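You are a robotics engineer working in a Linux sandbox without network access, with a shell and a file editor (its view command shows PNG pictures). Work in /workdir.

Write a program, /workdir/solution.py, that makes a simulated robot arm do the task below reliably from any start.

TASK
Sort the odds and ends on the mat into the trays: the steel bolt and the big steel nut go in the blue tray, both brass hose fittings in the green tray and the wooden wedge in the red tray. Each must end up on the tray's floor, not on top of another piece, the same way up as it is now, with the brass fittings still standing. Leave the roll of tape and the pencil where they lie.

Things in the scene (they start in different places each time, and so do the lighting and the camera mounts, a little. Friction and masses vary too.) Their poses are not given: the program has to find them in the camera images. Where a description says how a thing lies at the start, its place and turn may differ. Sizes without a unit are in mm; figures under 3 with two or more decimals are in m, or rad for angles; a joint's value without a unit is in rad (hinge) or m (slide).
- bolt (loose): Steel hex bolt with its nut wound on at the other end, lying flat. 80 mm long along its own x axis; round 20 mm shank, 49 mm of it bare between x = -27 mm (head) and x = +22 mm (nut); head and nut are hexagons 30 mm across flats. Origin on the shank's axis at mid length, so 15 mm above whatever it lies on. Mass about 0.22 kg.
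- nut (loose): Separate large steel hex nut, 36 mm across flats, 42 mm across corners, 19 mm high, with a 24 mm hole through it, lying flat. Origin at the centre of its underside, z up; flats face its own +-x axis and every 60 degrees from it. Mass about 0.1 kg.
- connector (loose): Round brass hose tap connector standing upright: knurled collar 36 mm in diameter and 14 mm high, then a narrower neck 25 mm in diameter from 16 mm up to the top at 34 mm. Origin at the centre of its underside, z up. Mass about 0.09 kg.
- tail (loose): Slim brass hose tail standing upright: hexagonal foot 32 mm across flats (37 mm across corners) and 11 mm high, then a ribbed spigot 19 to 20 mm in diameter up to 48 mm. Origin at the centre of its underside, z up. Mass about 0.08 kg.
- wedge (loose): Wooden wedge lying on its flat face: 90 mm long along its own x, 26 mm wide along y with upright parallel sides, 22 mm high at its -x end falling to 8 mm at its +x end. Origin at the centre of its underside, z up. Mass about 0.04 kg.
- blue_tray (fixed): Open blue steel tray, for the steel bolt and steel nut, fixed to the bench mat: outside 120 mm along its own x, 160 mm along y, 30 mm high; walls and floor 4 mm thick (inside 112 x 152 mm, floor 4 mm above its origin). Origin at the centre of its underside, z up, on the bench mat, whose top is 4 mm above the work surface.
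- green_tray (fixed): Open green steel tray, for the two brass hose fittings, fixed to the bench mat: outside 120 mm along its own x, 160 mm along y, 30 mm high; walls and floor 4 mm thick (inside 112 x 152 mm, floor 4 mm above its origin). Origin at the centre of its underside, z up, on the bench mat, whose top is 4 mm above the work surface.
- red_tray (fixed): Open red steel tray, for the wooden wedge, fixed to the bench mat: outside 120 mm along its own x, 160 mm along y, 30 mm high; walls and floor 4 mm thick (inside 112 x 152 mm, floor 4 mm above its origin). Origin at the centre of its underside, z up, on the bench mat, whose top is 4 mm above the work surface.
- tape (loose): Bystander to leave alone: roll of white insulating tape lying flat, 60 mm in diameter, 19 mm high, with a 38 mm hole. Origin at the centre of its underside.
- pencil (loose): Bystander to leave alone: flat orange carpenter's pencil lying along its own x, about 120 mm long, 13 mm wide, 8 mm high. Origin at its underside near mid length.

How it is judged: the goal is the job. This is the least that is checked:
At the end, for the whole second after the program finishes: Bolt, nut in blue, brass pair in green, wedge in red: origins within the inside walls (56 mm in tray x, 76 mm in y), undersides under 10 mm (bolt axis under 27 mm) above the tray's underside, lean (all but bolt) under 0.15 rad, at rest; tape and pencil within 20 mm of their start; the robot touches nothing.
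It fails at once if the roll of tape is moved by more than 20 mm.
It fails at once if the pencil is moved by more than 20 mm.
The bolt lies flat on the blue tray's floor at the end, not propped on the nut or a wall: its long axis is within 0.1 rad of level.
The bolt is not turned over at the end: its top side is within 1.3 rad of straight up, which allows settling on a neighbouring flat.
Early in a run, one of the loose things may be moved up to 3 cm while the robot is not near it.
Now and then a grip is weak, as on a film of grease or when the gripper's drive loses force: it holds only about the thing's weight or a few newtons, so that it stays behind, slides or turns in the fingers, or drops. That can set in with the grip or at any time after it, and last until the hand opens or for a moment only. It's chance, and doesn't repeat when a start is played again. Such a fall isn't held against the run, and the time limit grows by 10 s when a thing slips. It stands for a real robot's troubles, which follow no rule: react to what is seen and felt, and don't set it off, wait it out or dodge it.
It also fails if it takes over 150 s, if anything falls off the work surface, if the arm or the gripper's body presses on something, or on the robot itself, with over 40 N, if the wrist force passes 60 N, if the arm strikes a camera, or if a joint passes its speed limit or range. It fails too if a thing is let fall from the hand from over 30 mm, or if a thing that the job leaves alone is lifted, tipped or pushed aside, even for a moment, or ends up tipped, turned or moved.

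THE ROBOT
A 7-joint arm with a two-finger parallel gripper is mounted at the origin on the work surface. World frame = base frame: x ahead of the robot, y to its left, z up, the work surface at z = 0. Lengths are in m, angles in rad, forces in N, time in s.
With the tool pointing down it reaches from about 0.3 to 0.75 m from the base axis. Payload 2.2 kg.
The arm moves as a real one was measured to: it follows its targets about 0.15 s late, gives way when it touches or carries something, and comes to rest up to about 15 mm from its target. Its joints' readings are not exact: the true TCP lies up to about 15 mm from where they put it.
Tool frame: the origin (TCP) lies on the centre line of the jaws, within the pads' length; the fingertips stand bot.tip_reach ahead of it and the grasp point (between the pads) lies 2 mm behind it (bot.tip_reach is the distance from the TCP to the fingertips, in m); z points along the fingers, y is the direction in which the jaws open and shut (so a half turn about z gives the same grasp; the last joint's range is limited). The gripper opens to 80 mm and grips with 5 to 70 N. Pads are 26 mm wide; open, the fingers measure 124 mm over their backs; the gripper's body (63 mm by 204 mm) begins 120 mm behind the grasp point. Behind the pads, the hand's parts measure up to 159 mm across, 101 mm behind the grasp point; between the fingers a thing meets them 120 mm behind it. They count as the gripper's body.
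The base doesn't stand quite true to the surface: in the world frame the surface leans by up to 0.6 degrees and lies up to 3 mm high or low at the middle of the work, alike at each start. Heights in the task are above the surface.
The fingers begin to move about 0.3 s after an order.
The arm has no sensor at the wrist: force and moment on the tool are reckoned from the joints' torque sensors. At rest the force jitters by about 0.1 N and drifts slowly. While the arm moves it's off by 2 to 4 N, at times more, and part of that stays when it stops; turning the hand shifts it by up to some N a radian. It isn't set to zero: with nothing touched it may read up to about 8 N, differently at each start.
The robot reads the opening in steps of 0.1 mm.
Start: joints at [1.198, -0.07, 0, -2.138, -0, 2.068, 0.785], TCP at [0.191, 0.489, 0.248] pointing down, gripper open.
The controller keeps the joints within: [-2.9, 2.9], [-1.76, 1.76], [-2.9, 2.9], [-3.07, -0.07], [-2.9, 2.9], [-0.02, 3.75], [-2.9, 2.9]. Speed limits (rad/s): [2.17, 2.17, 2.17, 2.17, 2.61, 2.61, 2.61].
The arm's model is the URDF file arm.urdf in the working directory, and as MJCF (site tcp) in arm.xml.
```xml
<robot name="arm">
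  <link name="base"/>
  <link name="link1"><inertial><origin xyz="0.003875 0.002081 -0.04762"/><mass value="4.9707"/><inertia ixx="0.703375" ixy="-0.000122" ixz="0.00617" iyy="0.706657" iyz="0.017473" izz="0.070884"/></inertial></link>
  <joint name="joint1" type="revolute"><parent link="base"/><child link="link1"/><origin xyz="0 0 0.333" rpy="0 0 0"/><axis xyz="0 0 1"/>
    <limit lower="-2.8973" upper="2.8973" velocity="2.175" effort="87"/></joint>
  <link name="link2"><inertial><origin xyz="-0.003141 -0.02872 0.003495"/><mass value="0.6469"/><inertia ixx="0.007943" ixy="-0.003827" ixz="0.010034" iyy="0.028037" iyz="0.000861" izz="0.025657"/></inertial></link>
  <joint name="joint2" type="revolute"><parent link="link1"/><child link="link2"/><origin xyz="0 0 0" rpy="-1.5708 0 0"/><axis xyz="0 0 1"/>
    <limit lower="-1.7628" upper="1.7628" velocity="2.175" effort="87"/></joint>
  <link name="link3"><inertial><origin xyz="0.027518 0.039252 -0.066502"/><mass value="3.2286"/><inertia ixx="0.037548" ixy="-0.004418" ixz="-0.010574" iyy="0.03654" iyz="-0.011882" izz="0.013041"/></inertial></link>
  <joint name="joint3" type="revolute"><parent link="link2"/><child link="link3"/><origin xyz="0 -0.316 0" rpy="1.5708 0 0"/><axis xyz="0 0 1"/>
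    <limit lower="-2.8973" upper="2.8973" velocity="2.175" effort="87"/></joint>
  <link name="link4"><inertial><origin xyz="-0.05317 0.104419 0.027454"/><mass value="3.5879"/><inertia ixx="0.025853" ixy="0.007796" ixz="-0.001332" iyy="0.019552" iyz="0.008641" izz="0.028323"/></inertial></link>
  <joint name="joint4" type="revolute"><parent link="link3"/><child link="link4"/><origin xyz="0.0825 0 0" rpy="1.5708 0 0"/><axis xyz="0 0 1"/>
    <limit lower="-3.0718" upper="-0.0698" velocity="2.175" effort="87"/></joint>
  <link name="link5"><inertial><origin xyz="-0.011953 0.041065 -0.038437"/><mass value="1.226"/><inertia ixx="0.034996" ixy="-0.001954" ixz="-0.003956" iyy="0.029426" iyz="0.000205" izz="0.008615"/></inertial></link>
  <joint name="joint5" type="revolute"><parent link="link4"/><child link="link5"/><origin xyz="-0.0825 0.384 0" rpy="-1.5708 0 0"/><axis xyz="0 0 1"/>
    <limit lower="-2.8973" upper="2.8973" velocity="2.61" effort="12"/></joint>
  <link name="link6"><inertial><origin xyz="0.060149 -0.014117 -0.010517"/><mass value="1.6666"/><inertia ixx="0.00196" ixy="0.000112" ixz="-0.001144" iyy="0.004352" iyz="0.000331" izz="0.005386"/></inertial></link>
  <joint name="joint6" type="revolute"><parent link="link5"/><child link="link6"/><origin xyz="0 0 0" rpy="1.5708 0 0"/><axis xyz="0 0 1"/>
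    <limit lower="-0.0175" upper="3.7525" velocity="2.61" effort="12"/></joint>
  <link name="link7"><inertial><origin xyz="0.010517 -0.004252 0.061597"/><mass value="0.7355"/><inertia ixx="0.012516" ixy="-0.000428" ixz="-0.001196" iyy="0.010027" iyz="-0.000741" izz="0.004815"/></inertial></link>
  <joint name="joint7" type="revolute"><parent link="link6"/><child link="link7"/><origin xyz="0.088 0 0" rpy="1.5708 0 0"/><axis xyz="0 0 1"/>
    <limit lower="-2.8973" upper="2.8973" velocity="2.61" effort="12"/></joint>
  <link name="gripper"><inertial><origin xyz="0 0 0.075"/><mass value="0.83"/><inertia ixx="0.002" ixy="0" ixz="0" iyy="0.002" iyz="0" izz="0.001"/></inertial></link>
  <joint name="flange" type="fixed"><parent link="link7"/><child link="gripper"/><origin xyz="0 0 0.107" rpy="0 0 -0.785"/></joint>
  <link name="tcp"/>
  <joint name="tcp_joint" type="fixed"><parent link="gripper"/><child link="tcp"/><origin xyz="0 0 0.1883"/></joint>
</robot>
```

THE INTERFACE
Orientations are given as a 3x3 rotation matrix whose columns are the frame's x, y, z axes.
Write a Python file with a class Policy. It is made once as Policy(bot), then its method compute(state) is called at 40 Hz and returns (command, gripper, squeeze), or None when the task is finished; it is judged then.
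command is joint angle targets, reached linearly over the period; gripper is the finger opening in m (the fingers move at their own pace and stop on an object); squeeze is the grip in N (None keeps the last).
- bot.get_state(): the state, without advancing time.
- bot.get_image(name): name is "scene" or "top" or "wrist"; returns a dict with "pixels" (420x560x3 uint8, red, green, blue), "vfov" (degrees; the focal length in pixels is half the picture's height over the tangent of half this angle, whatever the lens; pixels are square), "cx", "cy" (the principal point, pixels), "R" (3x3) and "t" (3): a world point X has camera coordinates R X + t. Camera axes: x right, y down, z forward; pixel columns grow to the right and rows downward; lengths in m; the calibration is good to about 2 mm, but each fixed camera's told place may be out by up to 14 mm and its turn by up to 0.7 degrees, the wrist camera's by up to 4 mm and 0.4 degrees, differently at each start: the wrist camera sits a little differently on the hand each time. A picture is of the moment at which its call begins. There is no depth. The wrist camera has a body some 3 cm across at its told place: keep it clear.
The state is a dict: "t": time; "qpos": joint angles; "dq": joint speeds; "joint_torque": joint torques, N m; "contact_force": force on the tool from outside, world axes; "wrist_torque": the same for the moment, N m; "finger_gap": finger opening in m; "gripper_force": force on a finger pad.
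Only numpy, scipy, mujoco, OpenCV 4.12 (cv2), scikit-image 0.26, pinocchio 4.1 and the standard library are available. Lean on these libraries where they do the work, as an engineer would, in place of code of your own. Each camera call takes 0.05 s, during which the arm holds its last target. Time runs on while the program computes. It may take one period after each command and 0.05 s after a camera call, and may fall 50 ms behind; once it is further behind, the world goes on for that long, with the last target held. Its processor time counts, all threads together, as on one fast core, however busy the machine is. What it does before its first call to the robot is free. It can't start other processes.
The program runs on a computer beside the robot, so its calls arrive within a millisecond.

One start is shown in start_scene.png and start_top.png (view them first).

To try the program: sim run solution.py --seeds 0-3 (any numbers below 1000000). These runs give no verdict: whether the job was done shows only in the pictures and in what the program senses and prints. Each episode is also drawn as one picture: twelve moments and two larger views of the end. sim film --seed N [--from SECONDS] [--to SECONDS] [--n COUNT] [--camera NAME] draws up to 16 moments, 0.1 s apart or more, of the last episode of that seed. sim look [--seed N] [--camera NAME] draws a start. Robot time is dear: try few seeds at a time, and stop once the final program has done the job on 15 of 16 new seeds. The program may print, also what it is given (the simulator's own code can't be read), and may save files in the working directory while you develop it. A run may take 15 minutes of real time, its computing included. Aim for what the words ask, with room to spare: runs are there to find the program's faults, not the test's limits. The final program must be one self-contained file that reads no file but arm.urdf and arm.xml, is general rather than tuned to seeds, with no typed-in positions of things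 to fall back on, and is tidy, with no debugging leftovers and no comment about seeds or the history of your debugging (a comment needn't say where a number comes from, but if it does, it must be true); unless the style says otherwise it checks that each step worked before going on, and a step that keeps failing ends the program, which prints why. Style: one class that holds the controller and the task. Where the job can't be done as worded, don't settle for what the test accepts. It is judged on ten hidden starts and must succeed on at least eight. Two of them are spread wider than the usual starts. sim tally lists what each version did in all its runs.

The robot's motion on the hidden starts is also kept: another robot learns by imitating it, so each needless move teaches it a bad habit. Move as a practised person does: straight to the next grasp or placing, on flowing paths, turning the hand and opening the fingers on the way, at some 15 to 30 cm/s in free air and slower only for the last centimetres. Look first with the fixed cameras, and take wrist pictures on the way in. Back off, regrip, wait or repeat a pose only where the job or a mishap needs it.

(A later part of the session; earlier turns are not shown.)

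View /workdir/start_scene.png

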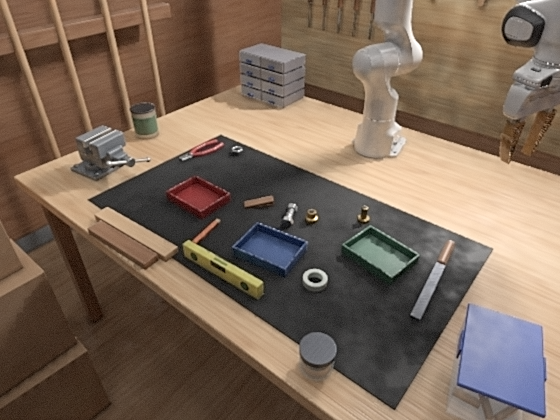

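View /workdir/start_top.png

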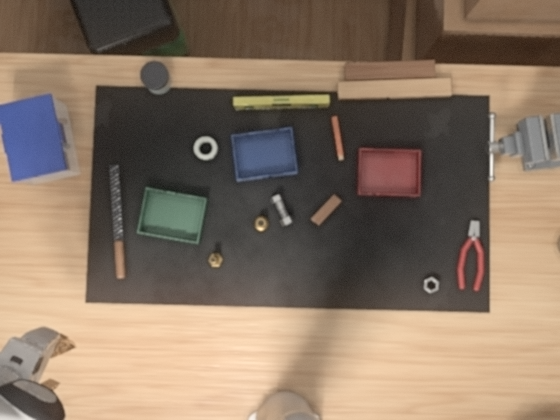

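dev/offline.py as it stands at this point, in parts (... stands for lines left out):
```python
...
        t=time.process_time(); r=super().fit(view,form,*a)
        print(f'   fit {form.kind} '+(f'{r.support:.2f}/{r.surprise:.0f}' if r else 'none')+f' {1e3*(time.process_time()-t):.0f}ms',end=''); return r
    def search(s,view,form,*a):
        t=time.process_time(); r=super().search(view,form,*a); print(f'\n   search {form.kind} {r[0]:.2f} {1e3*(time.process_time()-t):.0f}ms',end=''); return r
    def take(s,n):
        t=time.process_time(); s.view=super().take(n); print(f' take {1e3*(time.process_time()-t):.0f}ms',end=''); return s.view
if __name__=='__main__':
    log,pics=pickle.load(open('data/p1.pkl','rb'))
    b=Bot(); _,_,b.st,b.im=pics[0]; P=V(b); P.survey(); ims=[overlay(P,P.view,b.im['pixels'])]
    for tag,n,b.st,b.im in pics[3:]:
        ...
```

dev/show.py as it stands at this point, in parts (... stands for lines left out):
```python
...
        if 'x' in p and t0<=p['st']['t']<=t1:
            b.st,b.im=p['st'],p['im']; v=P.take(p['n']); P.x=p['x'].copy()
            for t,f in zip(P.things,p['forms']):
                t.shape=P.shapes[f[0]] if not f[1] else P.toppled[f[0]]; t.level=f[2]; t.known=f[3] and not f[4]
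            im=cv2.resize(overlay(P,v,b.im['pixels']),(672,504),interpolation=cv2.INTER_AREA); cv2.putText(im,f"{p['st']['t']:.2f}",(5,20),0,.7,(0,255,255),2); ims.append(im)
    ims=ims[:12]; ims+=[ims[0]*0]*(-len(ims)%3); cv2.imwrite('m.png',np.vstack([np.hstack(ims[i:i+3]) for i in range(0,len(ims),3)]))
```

```bash
cd /workdir; python - <<'E'
s=open('solution.py').read()
def between(a,b,new):
    global s
    i=s.index(a); j=s.index(b,i) if b else len(s); s=s[:i]+new+s[j:]
def rep(a,b):
    global s
    assert a in s,a
    s=s.replace(a,b)
rep("MAX_TRIES = 5\n",'''WAITING, SET_DOWN, SORTED, LOST = "waiting", "set down", "sorted", "lost"
MAX_TRIES = 6                       # grips, and searches, for one piece
''')
between("CRUISE, CLIMB","\n# The arm acts",'''CRUISE, CLIMB, SINK, CREEP = 0.26, 0.18, 0.14, 0.035    # m/s
TURN, TILT = 1.15, 0.5                                  # rad/s
VIEW_HEIGHT = 0.12                  # of the TCP, for wrist pictures on the way in
MAX_LEAN = 0.87
''')
rep("DELAY = 0.09","DELAY = 0.085")
between("def stroke(","def prism",'''def stroke(delta, start, span, ramp):
    """A change of the hand's pose that lasts span + ramp seconds."""
    return Record(delta=np.array(delta, float), start=start, span=max(span, 0.05), ramp=ramp)


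def vertical(change, start, speed, ramp):
    return stroke([0, 0, change, 0, 0], start, abs(change) / speed, ramp)


def end_of(stroke):
    return stroke.start + stroke.span + stroke.ramp


''')
rep("def shape(kind","""def grip(point, width, yaw=0.0, step=np.pi, lean=0.0, cost=0.0):
    \"\"\"A way to hold a piece: the fingertips' place in its frame and the width between them.
    The hand's yaw is the piece's plus `yaw` plus any multiple of `step`, or free if that is 0.\"\"\"
    return Record(point=np.array(point), width=width, yaw=yaw, step=step, lean=lean, cost=cost)


def shape(kind""")
rep('''"""Convex parts, with points along their edges and the normals of the faces that meet there."""''',
'''"""Convex parts, with points along their edges and the normals of the faces that meet there.
    `period` is the turn after which it looks the same, `hole` the rim of a hole in its top."""''')
rep("lying=False, pair=None","tilt=0.0")
between("def make_shapes","def make_finger",'''def make_shapes():
    """Everything as it stands at the start, in the order in which it is looked for."""
    def along_x(*parts):
        return [part[:, [2, 1, 0]] + [0, 0, 0.015] for part in parts]

    wedge = box(0.045, 0.013, 0.022)
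    wedge[(wedge[:, 0] > 0) & (wedge[:, 2] > 0), 2] = 0.008
    bolt = along_x(prism(0.0173, 6, -0.04, -0.027), prism(0.01, 16, -0.027, 0.022),
                   prism(0.0173, 6, 0.022, 0.038))
    rim = np.array([[x, y, 0.03] for x in np.arange(-0.06, 0.061, 0.004)
                    for y in np.arange(-0.08, 0.081, 0.004) if abs(x) > 0.055 or abs(y) > 0.075])
    shapes = [shape(colour, colour, [box(0.06, 0.08, 0.03)], np.pi, 0.007, outline=rim)
              for colour in ("blue", "green", "red")]
    shapes += [
        shape("wedge", "wood", [wedge], mass=0.04, grips=[grip((-0.006, 0, 0.003), 0.026)]),
        shape("tape", "grey", [prism(0.03, 24, 0, 0.019)], 0, hole=ring(0.019, 24, 0.019)),
        shape("pencil", "wood", [box(0.06, 0.0065, 0.008)], np.pi),
        shape("nut", "grey", [prism(0.0208, 6, 0, 0.019)], np.pi / 3, hole=ring(0.0139, 6, 0.019),
              mass=0.1, grips=[grip((0, 0, 0.004), 0.036, np.pi / 2, np.pi / 3)]),
        shape("bolt", "grey", bolt, mass=0.22, grips=[grip((0, 0, 0.004), 0.02)]),
        shape("connector", "brass", [prism(0.018, 24, 0, 0.014), prism(0.0125, 20, 0.014, 0.034)], 0,
              hole=ring(0.008, 8, 0.034), mass=0.09, grips=[grip((0, 0, 0.019), 0.025, step=0)]),
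        shape("tail", "brass", [prism(0.0185, 6, 0, 0.011), prism(0.0098, 16, 0.011, 0.048)], np.pi / 3,
              hole=ring(0.0062, 8, 0.048), mass=0.08, grips=[grip((0, 0, 0.017), 0.02, step=0)])]
    return {s.kind: s for s in shapes}


def tipped(upright, tilt):
    """A piece as it may lie after a fall, turned about its y axis: a fitting on its side, the bolt
    or the wedge with one end on a wall. A leaning grip lets the hand turn it back."""
    rotation = turn(0, tilt, 0)
    corners = upright.corners @ rotation.T
    shift = -np.array([(corners[:, 0].min() + corners[:, 0].max()) / 2, 0, corners[:, 2].min()])
    usual = upright.grips[0]
    if upright.colour == "brass":
        along = shift[0] + 0.0265
        grips = [grip((along, 0, 0.0125), usual.width, lean=np.pi / 4),
                 grip((along + 0.004, 0, 0.004), usual.width, cost=4.0)]
    else:
        grips = [grip(rotation @ usual.point + shift, usual.width, lean=tilt)]
    return shape(upright.kind, upright.colour, [part @ rotation.T + shift for part in upright.parts],
                 tilt=tilt, upright=(shift, rotation), mass=upright.mass, grips=grips)


''')
between("def prism","def box",'''def ring(radius, sides, z):
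    angles = (np.arange(sides) + 0.5) * 2 * np.pi / sides
    return np.c_[radius * np.cos(angles), radius * np.sin(angles), np.full(sides, z)]


def prism(radius, sides, low, high):
    return np.vstack([ring(radius, sides, low), ring(radius, sides, high)])


''')
rep("        self.fingers = [",'''        self.fallen = [tipped(self.shapes[kind], tilt) for kind, tilts in FALLEN_TILTS.items() for tilt in tilts]
        self.fingers = [''')
rep("WAITING, SET_DOWN,",'''FALLEN_TILTS = {"tail": (1.73,), "connector": (1.57, 1.83),
                "bolt": (-0.6, -0.33, 0.33, 0.6), "wedge": (-0.6, -0.33, 0.33, 0.6)}
WAITING, SET_DOWN,''')
rep("known=False, sightings=0, misses=0, tries=0, votes={}, placed=False)","known=False, sightings=0, seen_at=-1.0, misses=0,\n                              status=WAITING, grips=0, searches=0)")
rep("        self.last_view = Record(time=-1.0, position=position, rotation=rotation)\n        self.seeing = iter(())\n",
"        self.home = self.origin.copy()\n        self.last_view = self.top_view = self.clutter = None\n        self.seeing = None\n")
between('        if next(self.seeing, "idle")',"        return self.servo()",'''        if self.seeing and next(self.seeing, "done") == "done":
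            self.seeing = None
''')
between("    def inverse(","    def servo",'''    def inverse(self, pose, q, steps):
        """Joint angles near q for a pose; the spare freedom keeps joints 3 and 5 near zero."""
        q, goal = q.copy(), hand_rotation(*pose[3:])
        posture = 0.004 * np.eye(7)[[2, 4]]
        for _ in range(steps):
            position, rotation = self.forward(q)
            error = np.r_[pose[:3] - position, cv2.Rodrigues(goal @ rotation.T)[0].ravel(), -posture @ q]
            matrix = np.vstack([self.jacobian(position), posture])
            step = np.linalg.solve(matrix.T @ matrix + 5e-5 * np.eye(7), matrix.T @ error)
            q += step / max(1, np.abs(step).max() / 0.5)
        return q

    def joints_for(self, pose):
        bearing = np.arctan2(pose[1], pose[0])
        q = self.inverse(pose * [1, 1, 1, 1, 0], np.array([bearing, 0.3, 0, -2.2, 0, 2.5, 0.785 + bearing - pose[3]]), 5)
        for share in (0.25, 0.5, 0.75, 1) if pose[4] else ():
            q = self.inverse(pose * [1, 1, 1, 1, share], q, 4)
        return q

    def strain(self, pose):
        """Cost of leaning the hand: large near the joints' limits, at full stretch or near the base."""
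        if not pose[4]:
            return 0.0
        q = self.joints_for(pose)
        miss = np.linalg.norm(self.forward(q)[0] - pose[:3])
        margin = np.minimum(q - self.model.jnt_range[:, 0], self.model.jnt_range[:, 1] - q).min()
        wrist = np.hypot(*self.data.xpos[[6, 8], :2].T).min()
        awkward = miss > 0.002 or margin < 0.25 or wrist < 0.26 or q[3] > -0.8
        return 100.0 * awkward + 0.5 * abs(q[4])

''')
rep("np.tanh(speed / 0.03)","np.tanh((speed + 3 * error) / 0.03)")
rep("[s.start + s.time - self.now for s in self.strokes]","[end_of(s) - self.now for s in self.strokes]")
between("    def brake(","    # ------------------------------------------------------------------ the estimate",'''    def brake(self, strokes):
        """Ends strokes as soon as their ramps allow."""
        for s in strokes:
            span = min(s.span, max(self.now + PERIOD - s.start, 0.05))
            s.delta, s.span = s.delta * (span / s.span if s.start < self.now else 0), span
            s.start = min(s.start, self.now)

    def freeze(self):
        """Stays where the hand now is, on touching something."""
        self.origin = self.reference(self.now - DELAY)
        self.origin[2] = self.forward(self.state["qpos"])[0][2]
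        self.strokes = []
        self.history = [(self.now, self.state["qpos"])]

    def finish_move(self):
        while self.strokes and self.time_left() > -DELAY:
            yield

    def close_on_whatever_is_there(self):
        """Waits until the closing fingers press on something or on each other."""
        deadline, gaps = self.now + 1.6, []
        while self.now < deadline:
            gaps.append(self.state["finger_gap"])
            if gaps[-1] < EMPTY_GAP or (self.state["gripper_force"] > 0.5 and len(gaps) > 3
                                        and np.ptp(gaps[-3:]) < 0.0003):
                break
            yield
        return self.state["finger_gap"]

''')
rep("MAX_OPENING = 0.08\n","MAX_OPENING = 0.08\nEMPTY_GAP = 0.008\n")
rep("        level = 0 if thing.shape.kind in self.trays else 1\n","")
rep("(thing.level if level else MAT)","thing.level")
rep("        thing.known, thing.sightings, thing.misses = True, 0, 0\n","        thing.known = True\n")
between("        travelled = (","        solids = [",'''        travelled = 0.01 + 0.2 * np.linalg.norm(view.q - (self.last_view or view).q)
        kept = np.exp(-travelled / 0.4)
        self.x[SLACK] *= kept
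        self.cov[SLACK, :] *= kept
        self.cov[:, SLACK] *= kept
        self.cov[SLACK, SLACK] += (1 - kept ** 2) * SLACK_SIGMA ** 2
        self.last_view = view

''')
rep("travelled = 0.01 + 0.2 *","travelled = 0.01 + 0.3 *")
rep("        level = floor + form.height * (1.0 if form.hole is not None else 0.5)\n",
    "        top_only = form.colour == \"grey\" and form.hole is not None      # a ring's sides are dark\n        level = floor + form.height * (1.0 if top_only else 0.5)\n")
between("            if form.hole is None:\n","            around =",'''            for part in form.parts:
                part = part[part[:, 2] > 0] if top_only else part
                draw(inside, part @ rotation.T + position, origin, 1)
            if top_only:
                draw(inside, form.hole @ rotation.T + position, origin, 0)
''')
between("        keep = rim\n","        points, rays, part",'''        keep = rim | (first & second & (np.sum(form.first * form.second, axis=1) < 0.7))
''')
rep("a = form.hole[len(form.hole) // 2:]\n            b = np.roll(a, 1, axis=0)","a, b = form.hole, np.roll(form.hole, 1, axis=0)")
between("    def see_tray","    def see_fingers",'''    def see_tray(self, view, tray):
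        expected = 2500 * self.uncertainty(view, tray)      # pixels
        for radius in (expected, max(25, 1.5 * expected)):
            radii = [r for r in (radius, radius / 2.5) if r > 5] + [5, 3, 2]
            result = self.fit_thing(view, tray, tray.shape, self.x[tray.index], radii)
            if result and result.support > 0.4 and result.surprise < 30:
                self.accept(result)
                tray.sightings += 1
                return

''')
between("    def see_loose","    def survey",'''    def try_as(self, view, thing, form, place, afresh):
        """Fits a loose thing as `form` near `place`, leaving the estimate as it is."""
        saved = self.x.copy(), self.cov.copy(), thing.level
        if afresh:
            self.put(thing, place, 0.01)
        self.x[thing.index[2]] = place[2]
        self.cov[thing.index, thing.index] += np.array([3e-4, 3e-4, 0.15]) ** 2
        result = self.fit_thing(view, thing, form, place, (5, 3, 2))
        if result:
            result.form, result.level = form, thing.level
        self.x, self.cov, thing.level = saved
        return result

    def adopt(self, view, thing, result):
        """Takes a fit as the truth about a loose thing."""
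        self.accept(result)
        if result.form.kind != thing.shape.kind:
            self.twin_of(thing).shape = self.shapes[thing.shape.kind]
        thing.shape, thing.level = result.form, result.level
        thing.sightings, thing.seen_at, thing.misses = thing.sightings + 1, view.time, 0

    def twin_of(self, thing):
        """The other fitting, as long as it is open which of the two is which."""
        pair = [p for p in self.pieces if p.shape.colour == "brass"]
        if any(p is thing for p in pair) and all(p.status == WAITING and not p.grips for p in pair):
            return pair[pair[0] is thing]
        return None

    def lookalikes(self, thing):
        return [t for t in self.things[3:] if t is not thing and t is not self.held
                and t.status != LOST and t.sightings and t.shape.colour == thing.shape.colour]

    @staticmethod
    def turns_to_try(form):
        """Turns that the outline alone doesn't tell apart."""
        return {0: (0,), np.pi / 3: (0, -0.35, 0.35), np.pi: (0,)}.get(form.period, (0, np.pi))

    def see_loose(self, view, thing):
        """Finds a loose thing near its last place. It may have been moved since."""
        form, expected = thing.shape, self.x[thing.index].copy()
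        sigma = self.uncertainty(view, thing)
        radius = 0.012 if thing.status == SET_DOWN else 0.036 + 2 * sigma
        yaws = expected[2] + (np.arange(-2, 3) * 0.2 if form.period else np.zeros(1))
        score, place = self.search(view, form, expected[:2], radius, yaws, self.lookalikes(thing))
        yield
        moved = (np.linalg.norm(place[:2] - expected[:2]) > 0.004 + 2 * sigma
                 or not any(tray.sightings for tray in self.trays.values()))
        options = [(form, 0)]
        if thing.sightings < 3 and not form.tilt:
            twin = self.twin_of(thing)
            options = [(f, a) for f in ([form, twin.shape] if twin else [form]) for a in self.turns_to_try(f)]
        results = [self.try_as(view, thing, f, place + [0, 0, a], moved) for f, a in options if score > MIN_SCORE]
        best = max(filter(None, results), key=lambda r: r.support, default=None)
        if best and best.support > MIN_SUPPORT and best.surprise < 30:
            self.adopt(view, thing, best)
            if thing.status == SET_DOWN:
                thing.status = SORTED if self.is_home(thing) else WAITING
        else:
            thing.misses += 1

    def recognise(self, view, piece, centre, radius):
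        """Looks for a lost piece in all the ways it may lie. True if it is found."""
        found = []
        for form in [self.shapes[piece.shape.kind]] + [f for f in self.fallen if f.kind == piece.shape.kind]:
            yaws = np.arange(0, form.period + 1e-6, 0.2)
            score, place = self.search(view, form, centre, radius, yaws, self.lookalikes(piece))
            for extra in self.turns_to_try(form) if score > MIN_SCORE else ():
                result = self.try_as(view, piece, form, place + [0, 0, extra], True)
                if result and result.support > MIN_SUPPORT - 0.05:
                    found.append((result.support + 0.5 * score - 0.05 * bool(form.tilt), result))
        if found:
            self.adopt(view, piece, max(found, key=lambda pair: pair[0])[1])
        return bool(found)

    def is_home(self, piece):
        return not piece.shape.tilt and self.tray_at(self.x[piece.index[:2]]) == TRAY_OF[piece.shape.kind]

    def would_see(self, thing, share=0.65):
        return self.share_in_view(Record(**{**vars(self.last_view), "q": self.state["qpos"]}), thing) > share

    def wrist_look(self, things):
        """Takes a wrist picture and works through it, a little in each period."""
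        self.lead = PERIOD          # the arm holds its target while the picture is taken
        yield
        view = self.take("wrist")
        if self.finger_sightings < 6 and not self.held:
            self.see_fingers(view)
        for tray in self.trays.values():
            if self.share_in_view(view, tray) > 0.35:
                self.see_tray(view, tray)
        for thing in things:
            if self.share_in_view(view, thing) > 0.6:
                yield from self.see_loose(view, thing)

''')
rep("\n\nclass Failure","\nMIN_SCORE, MIN_SUPPORT = 0.3, 0.36      # of a colour template's match, and of an edge fit\n\n\nclass Failure")
between("    @staticmethod\n    def hand_yaws",None,'''    @staticmethod
    def hand_yaws(xy, first, step):
        """The yaws first + k step that the last joint reaches at xy with room to spare."""
        middle = np.arctan2(xy[1], xy[0]) + 0.785 - first
        return first + step * np.arange(np.ceil((middle - 2.4) / step), np.floor((middle + 2.4) / step) + 1)

    def turning_cost(self, pose, yaw_now):
        return 0.3 * abs(pose[3] - yaw_now) + 0.12 * abs(pose[3] - np.arctan2(pose[1], pose[0])) + self.strain(pose)

    def grasp_pose(self, piece, hold, yaw):
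        """The hand's pose on a piece, at the fitting yaw nearest to `yaw`."""
        position, rotation, _ = self.pose(piece)
        piece_yaw = self.x[piece.index[2]]
        if hold.step:
            yaw += wrap(piece_yaw + hold.yaw - yaw, hold.step)
        pitch = -hold.lean * np.sign(np.cos(yaw - piece_yaw))
        tips = position + rotation @ hold.point
        return np.r_[tips - hand_rotation(yaw, pitch)[:, 2] * self.bot.tip_reach, yaw, pitch]

    def plan_grasp(self, piece, yaw_now):
        """The grasp with room for the fingers that takes the least turning."""
        place = self.x[piece.index]
        points = self.obstacles(piece)
        points = points[np.linalg.norm(points[:, :2] - place[:2], axis=1) < 0.1]
        plans = []
        for hold in piece.shape.grips:
            first, step = (place[2] + hold.yaw, hold.step) if hold.step else (yaw_now, np.pi / 10)
            for yaw in self.hand_yaws(place, first, step):
                pose = self.grasp_pose(piece, hold, yaw)
                effort = hold.cost + self.turning_cost(pose, yaw_now)
                for spare in (0.024, 0.016, 0.01):
                    room = self.finger_room(points, pose, hold.width + spare)
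                    cost = effort + 200 * max(0.01 - room, 0) + 600 * max(0.002 - room, 0) + 80 * (0.024 - spare)
                    plans.append(Record(cost=cost, hold=hold, yaw=yaw, room=room, opening=hold.width + spare))
        return min(plans, key=lambda plan: plan.cost)

    def placing_pose(self, piece, spot, yaw):
        """The hand's pose that sets the held piece on the floor at `spot` in its tray."""
        position, rotation, _ = self.pose(self.trays[TRAY_OF[piece.shape.kind]])
        floor = position + rotation @ np.r_[spot, FLOOR - MAT]
        return np.r_[floor - hand_rotation(yaw, piece.pitch) @ piece.in_hand[0], yaw, piece.pitch]

    def plan_placing(self, piece):
        """The spot and yaw with room for piece and fingers, leaving room for a piece to come."""
        form, kind, here = piece.shape, TRAY_OF[piece.shape.kind], self.destination()
        position, rotation, _ = self.pose(self.trays[kind])
        points = self.obstacles(piece)
        points = points[np.all(np.abs((points - position) @ rotation)[:, :2] < TRAY_INSIDE + 0.003, axis=1)]
        tree = cKDTree(points[:, :2])
        footprint = form.outline[::4]
        if form.tilt:       # it will be stood up from here, with the hand leaning over its top end
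            footprint = np.vstack([footprint, [[0.04, 0, 0], [0.05, 0, 0], [0.06, 0, 0]]])
        footprint = footprint @ piece.in_hand[1].T + piece.in_hand[0]
        shared = any(p is not piece and p.status in (WAITING, LOST) and TRAY_OF[p.shape.kind] == kind
                     for p in self.pieces)
        step = np.pi if shared and form.kind == "bolt" else np.pi / 8
        yaws = self.hand_yaws(position, np.arctan2(rotation[1, 0], rotation[0, 0]), step)
        efforts = [self.turning_cost(self.placing_pose(piece, (0, 0), yaw), here[3]) for yaw in yaws]

        def best_of(spots):
            plans = []
            for spot, (yaw, effort) in itertools.product(spots, zip(yaws, efforts)):
                pose = self.placing_pose(piece, spot, yaw)
                covered = footprint @ hand_rotation(*pose[3:]).T + pose[:3]
                room = min(self.finger_room(points, pose, piece.width + RELEASE), tree.query(covered[:, :2])[0].min())
                cost = (effort + 200 * max(0.015 - room, 0) + 600 * max(0.005 - room, 0)
                        + 2 * np.linalg.norm(pose[:2] - here[:2]))
                plans.append(Record(cost=cost, spot=spot, yaw=yaw, room=room))
            return min(plans, key=lambda plan: plan.cost)

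        plan = best_of([(0, -0.036), (0, 0.036)] + [(0, 0)] * (not shared))
        if plan.room < 0.005:
            plan = best_of(list(itertools.product((-0.027, 0, 0.027), (-0.048, -0.036, -0.02, 0, 0.02, 0.036, 0.048))))
        return plan

    def next_piece(self, waiting):
        """First piece of the shortest round that starts with one the fingers have room for."""
        here = self.destination()

        def length(order):
            stops = [here[:2]]
            for piece in order:
                stops += [self.x[t.index[:2]] for t in (piece, self.trays[TRAY_OF[piece.shape.kind]])]
            return np.linalg.norm(np.diff(stops, axis=0), axis=1).sum()

        ranked = {id(order[0]): order[0] for order in sorted(itertools.permutations(waiting), key=length)}
        ranked = sorted(ranked.values(), key=lambda piece: not piece.grips)
        return next((p for p in ranked if self.plan_grasp(p, here[3]).room > 0.003), ranked[0])

    def safe_heights(self, poses):
        """For each reference pose, the height at which hand and load clear what stands below."""
        told = self.forward(self.state["qpos"])[0]
        shift = told - self.hand(self.state["qpos"], self.x)[0]
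        points = self.obstacles(self.held) + shift
        ground = self.bench(told) + shift[2] + 0.015
        below = [points[near, 2].max(initial=ground)
                 for near in cKDTree(points[:, :2]).query_ball_point(poses[:, :2], 0.06)]
        lowest = np.array([[x, 0, self.bot.tip_reach] for x in (-PAD_HALF_WIDTH, PAD_HALF_WIDTH)])
        if self.held:
            lowest = np.vstack([lowest, self.held.shape.corners @ self.held.in_hand[1].T + self.held.in_hand[0]])
        hanging = np.outer(np.cos(poses[:, 4]), lowest[:, 2]) - np.outer(np.sin(poses[:, 4]), lowest[:, 0])
        return below + hanging.max(axis=1) + 0.01

    @staticmethod
    def apart(poses, pose):
        """Whether poses are far enough from `pose`, sideways or by turning, to brush a neighbour."""
        return np.linalg.norm((poses - pose) * [1, 1, 0, 0.05, 0.05], axis=1) > 0.003

    def cross_to(self, goal, least_height):
        """Sets off for above a true pose: up and across, overlapping as far as the things below allow."""
        start, end = self.destination(), self.to_readings(goal)
        across = (end - start) * [1, 1, 0, 1, 1]
        swing = np.arctan2(end[1], end[0]) - np.arctan2(start[1], start[0])
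        cross = stroke(across, 0, max(np.linalg.norm(across[:2]) / CRUISE, abs(across[4]) / TILT,
                                      max(abs(across[3]), abs(across[3] - swing)) / TURN), 0.45)
        if start[4] or end[4]:
            cross.span *= 1.5
        times = np.linspace(0, end_of(cross), 40)
        poses = start + np.outer(progress(cross, times), across)
        safe = self.safe_heights(poses)
        top = max(safe.max() + 0.008, least_height + end[2] - goal[2], end[2] + 0.025)
        rise = vertical(top - start[2], 0, CLIMB, 0.3)
        if top < start[2]:
            rise = stroke(rise.delta, 0, max(rise.span, cross.span), cross.ramp)
        while cross.start < end_of(rise) and np.any(
                self.apart(poses, start) & (start[2] + rise.delta[2] * progress(rise, times + cross.start) < safe)):
            cross.start += 0.04
        begin = self.bot.get_state()["t"]
        rise.start, cross.start = begin, begin + cross.start
        self.origin, self.strokes = start, [rise, cross]

    def descend_to(self, goal, creep):
        """Adds the way down to a true pose, begun as early as is safe and ended slowly."""
        end = self.destination()
        fall = vertical(min(self.to_readings(goal)[2] + creep - end[2], 0), 0, SINK, 0.35)
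        arrival = self.now + max(self.time_left(), 0)
        times = np.linspace(self.now, arrival, 25)
        poses = self.reference(times)
        safe, apart = self.safe_heights(poses), self.apart(poses, end)
        fall.start = max(self.now + 2 * PERIOD, arrival - 0.45)
        while fall.start < arrival and np.any(apart & (poses[:, 2] + fall.delta[2] * progress(fall, times) < safe)):
            fall.start += 0.04
        rest = self.to_readings(goal)[2] - end[2] - fall.delta[2]
        descent = [fall, vertical(rest, fall.start + fall.span + 0.1, CREEP, 0.2)]
        self.strokes += descent
        return descent

    def steer(self, goal, with_height):
        """Bends the path under way so that it ends at a true pose, or above it. Returns by how far."""
        change = (self.to_readings(goal) - self.destination()) * [1, 1, with_height, 1, 1]
        size = max(np.linalg.norm(change[:3]), 0.15 * abs(change[3]), 0.25 * abs(change[4]))
        if size > 0.0005:
            self.strokes.append(stroke(change, self.now + PERIOD, size / 0.1, 0.3))
        return np.linalg.norm(change[:2])

    # ------------------------------------------------------------------ the task

    def come_down_on(self, aim, watch, ready, least_height, creep):
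        """Moves over and down to the pose aim(may_replan), which is asked again after each picture.
        watch(going_down) runs in every period, and the way down begins once ready() holds.
        Returns the height still to go when the hand stopped, or None if it had to give up."""
        self.cross_to(aim(False), least_height)
        descent, steered_by = None, self.last_view
        usual = self.state["contact_force"].copy()
        while not descent or self.time_left() > -DELAY:
            if self.held and self.state["finger_gap"] < self.held.gap - 0.005:
                self.brake(self.strokes)
                return None
            if not self.seeing:
                if steered_by is not self.last_view:
                    steered_by = self.last_view
                    if self.steer(aim(not descent), bool(descent)) > 0.008 and descent:
                        self.brake(descent)
                        descent = None
                if not descent and ready() and self.time_left() < 0.6:
                    descent = self.descend_to(aim(False), creep)
                elif not descent and self.time_left() < -0.8:
                    return None
            watch(descent)

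            extra = self.state["contact_force"] - usual
            sinking = descent and self.now > descent[0].start + 0.2
            gentle = descent and self.now > descent[1].start + 0.3
            usual += extra * [0.1, 0.1, 0.01 if sinking else 0.2]
            if np.linalg.norm(extra) > 15 or sinking and extra[2] > (4.5 if gentle else 8):
                left = self.forward(self.state["qpos"])[0][2] - self.destination()[2]
                self.freeze()
                return left if sinking else None
            yield
        return 0.0

    def check_set_down(self):
        """The pieces just set down that a wrist picture would now show."""
        high = self.reference(self.now - DELAY)[2] > VIEW_HEIGHT - 0.02
        return [p for p in self.pieces if p.status == SET_DOWN and p.misses < 2 and high and self.would_see(p)]

    def pick(self, piece):
        """Goes for a piece, looking on the way in, and grips it. True if it is then held."""
        plan = self.plan_grasp(piece, self.destination()[3])
        near_since = np.inf

        def aim(may_replan):
            nonlocal plan
            if may_replan or not any(plan.hold is hold for hold in piece.shape.grips):
                plan = self.plan_grasp(piece, plan.yaw)
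            return self.grasp_pose(piece, plan.hold, plan.yaw)

        def watch(going_down):
            nonlocal near_since
            here, place = self.reference(self.now - DELAY), self.x[piece.index[:2]]
            distance = np.linalg.norm(here[:2] - place)
            if distance < 0.15:
                near_since = min(near_since, self.now)
            if going_down and self.time_left() < 0.18:
                self.opening = 0.0
            elif here[2] > 0.07:
                self.opening = plan.opening
            if self.seeing or here[2] < 0.09 or self.now < self.last_view.time + 0.2:
                return
            wanted = self.check_set_down()
            due = self.now > piece.seen_at + 0.35 and distance < 0.15 or not piece.sightings and distance < 0.3
            if due and self.would_see(piece):
                wanted += [piece] + [t for t in self.things[3:] if t is not piece and t.status == WAITING
                                     and t.seen_at < self.now - 2
                                     and np.linalg.norm(self.x[t.index[:2]] - place) < 0.1 + t.shape.radius]
            if wanted:
                self.seeing = self.wrist_look(wanted)

        def ready():
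            return piece.seen_at > near_since - (5 if piece.shape.tilt else 0)

        left = yield from self.come_down_on(aim, watch, ready, VIEW_HEIGHT, 0.008)
        piece.grips += 1
        if left is None or left > 0.006:
            self.opening = plan.opening
            return False
        self.opening = 0.0
        gap = yield from self.close_on_whatever_is_there()
        if not -0.007 < gap - plan.hold.width < 0.004:
            yield from self.let_go(plan.opening)
            return False

        hand, axes, _ = self.hand(self.state["qpos"], self.x)
        position, rotation, _ = self.pose(piece)
        form, piece.pitch = piece.shape, 0.0
        if plan.hold.lean:
            position, rotation = position + rotation @ form.upright[0], rotation @ form.upright[1]
            piece.pitch = np.clip(self.destination()[4] * (1 - form.tilt / plan.hold.lean), -MAX_LEAN, MAX_LEAN)
            piece.shape = self.shapes[form.kind]
        piece.in_hand = (axes.T @ (position - hand) * [1, 0, 1], axes.T @ rotation)
        piece.gap, piece.width, self.held = gap, plan.hold.width, piece
        return True

    def place(self, piece):
        """Carries the held piece to its tray and sets it down by feel. True if it got there."""
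        tray = self.trays[TRAY_OF[piece.shape.kind]]
        plan, set_off = self.plan_placing(piece), self.now

        def aim(_):
            return self.placing_pose(piece, plan.spot, plan.yaw) - [0, 0, OVERREACH, 0, 0]

        def ready():
            return tray.sightings and (self.last_view.time > set_off or self.time_left() < 0.3)

        def watch(going_down):
            due = self.last_view.time < set_off or not tray.sightings and self.now > self.last_view.time + 0.25
            if due and not going_down and not self.seeing and self.time_left() < 0.8 and self.would_see(tray, 0.4):
                self.seeing = self.wrist_look([])

        left = yield from self.come_down_on(aim, watch, ready, 0, OVERREACH + 0.01)
        self.follow_hand(piece)
        if left is None:
            return False
        yield from self.let_go(piece.width + RELEASE)
        piece.status, piece.misses = SET_DOWN, 0
        return True

    def follow_hand(self, piece):
        hand, axes, _ = self.hand(self.state["qpos"], self.x)
        position, rotation = hand + axes @ piece.in_hand[0], axes @ piece.in_hand[1]
        self.put(piece, np.r_[position[:2], np.arctan2(rotation[1, 0], rotation[0, 0])], 0.003)

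    def let_go(self, opening):
        gap, deadline = self.state["finger_gap"], self.now + 1.0
        self.held, self.opening = None, opening
        while self.state["finger_gap"] < min(gap + 0.005, opening - 0.002) and self.now < deadline:
            yield

    def move(self, piece):
        """One try at bringing a piece to its tray."""
        if piece.grips == MAX_TRIES:
            raise Failure(f"the {piece.shape.kind} isn't in its tray after {MAX_TRIES} tries")
        if (yield from self.pick(piece)):
            for _ in range(MAX_TRIES):
                if (yield from self.place(piece)):
                    return
                piece.gap = yield from self.close_on_whatever_is_there()
                if piece.gap < EMPTY_GAP:
                    break
                yield from self.finish_move()
            else:
                raise Failure(f"can't set the {piece.shape.kind} down in its tray")
        print(f"The {piece.shape.kind} isn't in the hand at {self.now:.1f} s; looking for it.")
        self.held, piece.status = None, LOST

    def hover(self, xy, height, yaw, opening):
        """Goes to look from above xy; the fingers open once they are clear of things."""
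        yield from self.finish_move()
        self.cross_to(np.r_[xy, height - 0.025, min(self.hand_yaws(xy, yaw, 0.1), key=lambda a: abs(a - yaw)), 0], height)
        while self.time_left() > -DELAY or self.seeing:
            if self.reference(self.now)[2] > 0.07:
                self.opening = opening
            yield

    def look_for(self, piece):
        """Finds a piece that was lost, or set down and not yet seen: from just above its last
        place, then from higher up, then with the top camera while the arm stands aside."""
        piece.searches += 1
        if piece.searches > MAX_TRIES + 1:
            raise Failure(f"keep losing the {piece.shape.kind}")
        centre, yaw = self.x[piece.index[:2]].copy(), self.destination()[3]
        if piece.status == SET_DOWN:
            yield from self.hover(centre, VIEW_HEIGHT, yaw, self.opening)
            yield from self.wrist_look([piece])
            if piece.status != SET_DOWN:
                return
        piece.status = LOST
        for height, back, radius in ((VIEW_HEIGHT + 0.02, 0.02, 0.08), (0.22, 0.05, 0.16), (None, 0, 0)):
            if height:
                xy = centre - back * np.array([np.cos(yaw), np.sin(yaw)])
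                xy *= np.clip(np.hypot(*xy), 0.33, 0.72) / np.hypot(*xy)
                yield from self.hover(xy, height, yaw, 0.06)
                yield from self.wrist_look([])
                found = self.recognise(self.last_view, piece, centre, radius)
            else:
                yield from self.hover(self.home[:2], self.home[2], self.home[3], 0.06)
                view = self.take("top")
                view.clear = self.top_view.clear
                found = self.recognise(view, piece, MAT_CENTRE, MAT_REACH)
            if found:
                piece.status = SORTED if self.is_home(piece) and height else WAITING
                yield
                return
        raise Failure(f"can't find the {piece.shape.kind}")

    def run(self):
        self.take("wrist")
        self.survey()
        yield
        while True:
            lost, waiting, unchecked = ([p for p in self.pieces if p.status == status]
                                        for status in (LOST, WAITING, SET_DOWN))
            doubtful = lost + [p for p in unchecked if p.misses >= 2 or not waiting]
            if doubtful:
                here = self.destination()[:2]
                yield from self.look_for(min(doubtful, key=lambda p: np.linalg.norm(self.x[p.index[:2]] - here)))
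            elif waiting:
                yield from self.move(self.next_piece(waiting))
            else:
                print("All five pieces were seen in their trays.")
                return
''')
rep("SQUEEZE = 35.0\n","SQUEEZE = 35.0\nRELEASE = 0.01                      # how much wider than a piece the fingers open to let it go\nOVERREACH = 0.006                   # how far below the expected floor the hand feels for it\n")
rep("np.array([0.55, 0.0]), 0.52, yaws","MAT_CENTRE, MAT_REACH, yaws")
rep("TRAY_OF = {","WORK_CENTRE, WORK_REACH = np.array([0.55, 0.0]), 0.52       # the square searched from above\nTRAY_OF = {")
s=s.replace("MAT_CENTRE, MAT_REACH","WORK_CENTRE, WORK_REACH")
open('solution.py','w').write(s)

t=open('dev/tail.py').read()
t=t.replace("def steer(s,g):\n        s.ev(f'steer {((s.to_readings(g)-s.destination())*1e3).round(0)}',False); super().steer(g)","def steer(s,g,h):\n        s.ev(f'steer {((s.to_readings(g)-s.destination())*1e3).round(0)}',False); return super().steer(g,h)")
t=t.replace("t.shape.lying","t.shape.tilt").replace("s.L['pics'][0]['im']['R']","s.L['pics'][1]['im']['R']")
t=t.replace("    def place(s","""    def recognise(s,v,p,*a):
        r=super().recognise(v,p,*a); s.ev(f'recognise {p.shape.kind} {v.name} {r} tilt {p.shape.tilt} at {s.x[p.index].round(3)} {s.tray_at(s.x[p.index[:2]])}'); return r
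    def plan_placing(s,p):
        r=super().plan_placing(p); s.ev(f'  placing room {r.room*1e3:.0f} spot {r.spot} cost {r.cost:.1f}',r.room<.008); return r
    def place(s""")
t=t.replace("s.ev(f'fit {form.kind} '","s.ev(f'fit {form.kind}{form.tilt or str()} '").replace("search {form.kind}","search {form.kind}{form.tilt or str()}")
t=t.replace("""s.ev(f'place {p.shape.kind} {r}')""","""s.ev(f'place {p.shape.kind} {r}',not r)""")
t=t.replace("""        p=s.hand(s.state['qpos'],s.x)[0]
        s.ev(f'  touch {(s.forward(s.state["qpos"])[0][2]-s.destination()[2])*1e3:.1f} above goal'); super().freeze()""","""        d=(s.forward(s.state["qpos"])[0][2]-s.destination()[2])*1e3
        s.ev(f'  touch {d:.1f} above goal',not (s.held and 3<d<9)); super().freeze()""")
open('dev/tail.py','w').write(t)
t=open('dev/show.py').read()
t=t.replace("P.toppled[f[0]]","next(g for g in P.fallen if g.kind==f[0] and g.tilt==f[1])")
open('dev/show.py','w').write(t)
E
export OMP_NUM_THREADS=1 OPENBLAS_NUM_THREADS=1; python dev/offline.py | grep -vE "^ \[|^$" | cut -c1-230 | head -70
cat > dev/tops.py <<'E'
from offline import *
import glob
log,pics=pickle.load(open('data/p1.pkl','rb')); b=Bot(); b.st=pics[0][2]; ims=[]
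class Q(S.Policy):
    def search(s,*a):
        r=super().search(*a); s.sc.append(r[0]); return r
A=[]
for i in range(int(sys.argv[1]),int(sys.argv[2])):
    b.im=dict(pics[0][3],pixels=cv2.imread(f'looks/t{i}.png')[:,:,::-1].copy()); P=Q(b); P.sc=[]; P.survey(); A.append(P.sc)
    im=overlay(P,P.top_view,b.im['pixels'])
    for u in P.clutter: cv2.circle(im,(int(u[0]*2),int(u[1]*2)),1,(0,0,255),-1)
    im=cv2.resize(im[140:680,140:1020],None,fx=.5,fy=.5,interpolation=cv2.INTER_AREA); cv2.putText(im,str(i),(5,20),0,.7,(0,0,255),2); ims.append(im)
print((np.min(A,0)*100).round(),np.argmin(A,0))
ims+=[ims[0]*0]*(-len(ims)%5); cv2.imwrite('m.png',np.vstack([np.hstack(ims[i:i+5]) for i in range(0,len(ims),5)]))
E
python dev/tops.py 0 48
```

View /workdir/m.png

```text
 take 3ms
   search blue 0.77 31ms   fit blue 0.53/0 2ms
   search green 0.86 29ms   fit green 0.48/0 2ms
   search red 0.78 28ms   fit red 0.42/0 2ms
   search wedge 0.75 38ms   fit wedge 0.63/0 2ms
   search tape 0.71 6ms   fit tape 0.47/0 2ms
   search pencil 0.71 26ms   fit pencil 0.51/0 2ms
   search nut 0.71 10ms   fit nut 0.62/0 2ms
   search bolt 0.69 38ms   fit bolt 0.41/0 3ms
   search connector 0.62 7ms   fit connector 0.54/0 2ms
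   search tail 0.53 11ms   fit tail 0.43/0 2ms
 tail take 2ms   fit finger 0.73/2 2ms   fit finger 0.47/2 1ms   fit green 0.27/3 3ms   fit green 0.12/0 3ms   fit red 0.27/3 3ms   fit red 0.25/3 3ms
   search wedge 0.80 7ms   fit wedge 0.47/1 2ms   fit wedge 0.67/2 2ms
   search nut 0.87 3ms   fit nut 0.46/0 2ms   fit nut 0.43/1 2ms   fit nut 0.35/1 2ms
   search connector 0.74 1ms   fit connector 0.38/0 2ms   fit tail 0.53/0 2ms   fit tail 0.38/1 2ms   fit tail 0.49/1 2ms
tip above mat 133.6832347754826
 tail take 2ms   fit finger 0.61/0 1ms   fit finger 0.36/1 1ms   fit green 0.16/1 3ms   fit green 0.19/1 3ms
   search wedge 0.76 6ms   fit wedge 0.67/1 2ms   fit wedge 0.27/0 2ms
   search nut 0.83 4ms   fit nut 0.45/0 2ms   fit nut 0.29/1 2ms   fit nut 0.29/1 2ms
   search tail 0.73 4ms   fit tail 0.49/0 2ms   fit tail 0.40/0 2ms   fit tail 0.46/1 2ms   fit connector 0.25/0 2ms
tip above mat 55.84441824358911
 wedge take 2ms   fit finger 0.38/0 2ms   fit finger 0.73/1 1ms   fit green 0.64/2 3ms   fit red 0.32/10 2ms   fit red 0.45/7 3ms
   search wedge 0.90 6ms   fit wedge 0.62/2 2ms   fit wedge 0.59/3 2ms
   search nut 0.84 4ms   fit nut 0.59/1 2ms   fit nut 0.51/4 2ms   fit nut 0.40/2 2ms
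tip above mat 127.5883175900796
 wedge take 5ms   fit finger 0.22/0 1ms   fit finger 0.79/1 1ms   fit green 0.61/2 1ms   fit red 0.11/0 1ms   fit red 0.20/5 3ms
   search wedge 0.92 6ms   fit wedge 0.64/0 2ms
   search nut 0.83 4ms   fit nut 0.64/0 2ms
tip above mat 55.9015247402173
 nut take 4ms   fit finger 0.48/0 2ms   fit finger 0.63/0 1ms   fit green 0.59/1 1ms   fit red 0.47/13 2ms
   search wedge 0.82 6ms   fit wedge 0.54/1 2ms
   search nut 0.86 4ms   fit nut 0.51/2 2ms
   search bolt 0.41 6ms   fit bolt 0.29/0 2ms   fit bolt 0.46/0 2ms
   search tail 0.53 4ms   fit tail 0.44/0 2ms   fit tail 0.34/1 2ms   fit tail 0.39/1 2ms   fit connector 0.25/0 2ms
tip above mat 127.7863493859988
 nut take 4ms   fit red 0.40/1 2ms
   search wedge 0.79 6ms   fit wedge 0.43/0 2ms
   search nut 0.85 4ms   fit nut 0.60/0 2ms
tip above mat 55.61605802165428
 bolt take 4ms   fit blue 0.74/4 2ms   fit red 0.60/1 1ms
   search bolt 0.56 6ms   fit bolt 0.58/2 3ms   fit bolt 0.32/4 2ms
   search connector 0.68 2ms   fit connector 0.59/1 2ms   fit tail 0.34/3 2ms   fit tail 0.40/2 2ms   fit tail 0.31/3 2ms
tip above mat 129.484955611343
 bolt take 4ms
   search bolt 0.49 6ms   fit bolt 0.51/0 2ms   fit bolt 0.39/3 2ms
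   search connector 0.70 1ms   fit connector 0.57/0 2ms   fit tail 0.31/1 2ms   fit tail 0.23/0 2ms   fit tail 0.23/0 2ms
tip above mat 53.47996411959136
 conn take 4ms   fit blue 0.63/1 2ms
   search bolt 0.30 6ms
   search connector 0.67 2ms   fit connector 0.55/0 2ms   fit tail 0.24/0 2ms   fit tail 0.29/1 2ms   fit tail 0.29/1 2ms
tip above mat 126.58217679274148
 conn take 4ms
   search connector 0.68 2ms   fit connector 0.54/0 2ms
tip above mat 53.27892012700053
 red take 4ms   fit blue 0.47/1 2ms   fit green 0.36/0 1ms   fit green 0.39/0 3ms   fit red 0.62/10 2ms
   search wedge 0.75 6ms   fit wedge 0.68/0 2ms
   search tape 0.82 2ms   fit tape 0.76/2 2ms
   search nut 0.87 4ms   fit nut 0.25/1 2ms
   search bolt 0.75 6ms   fit bolt 0.40/4 2ms
tip above mat 131.2833352066706
 touch take 4ms
tip above mat -1.7311211612393664
[72. 70. 63. 67. 64. 46. 65. 54. 54. 46.] [16 40 40  7 39 39 29 25 41 12]
```

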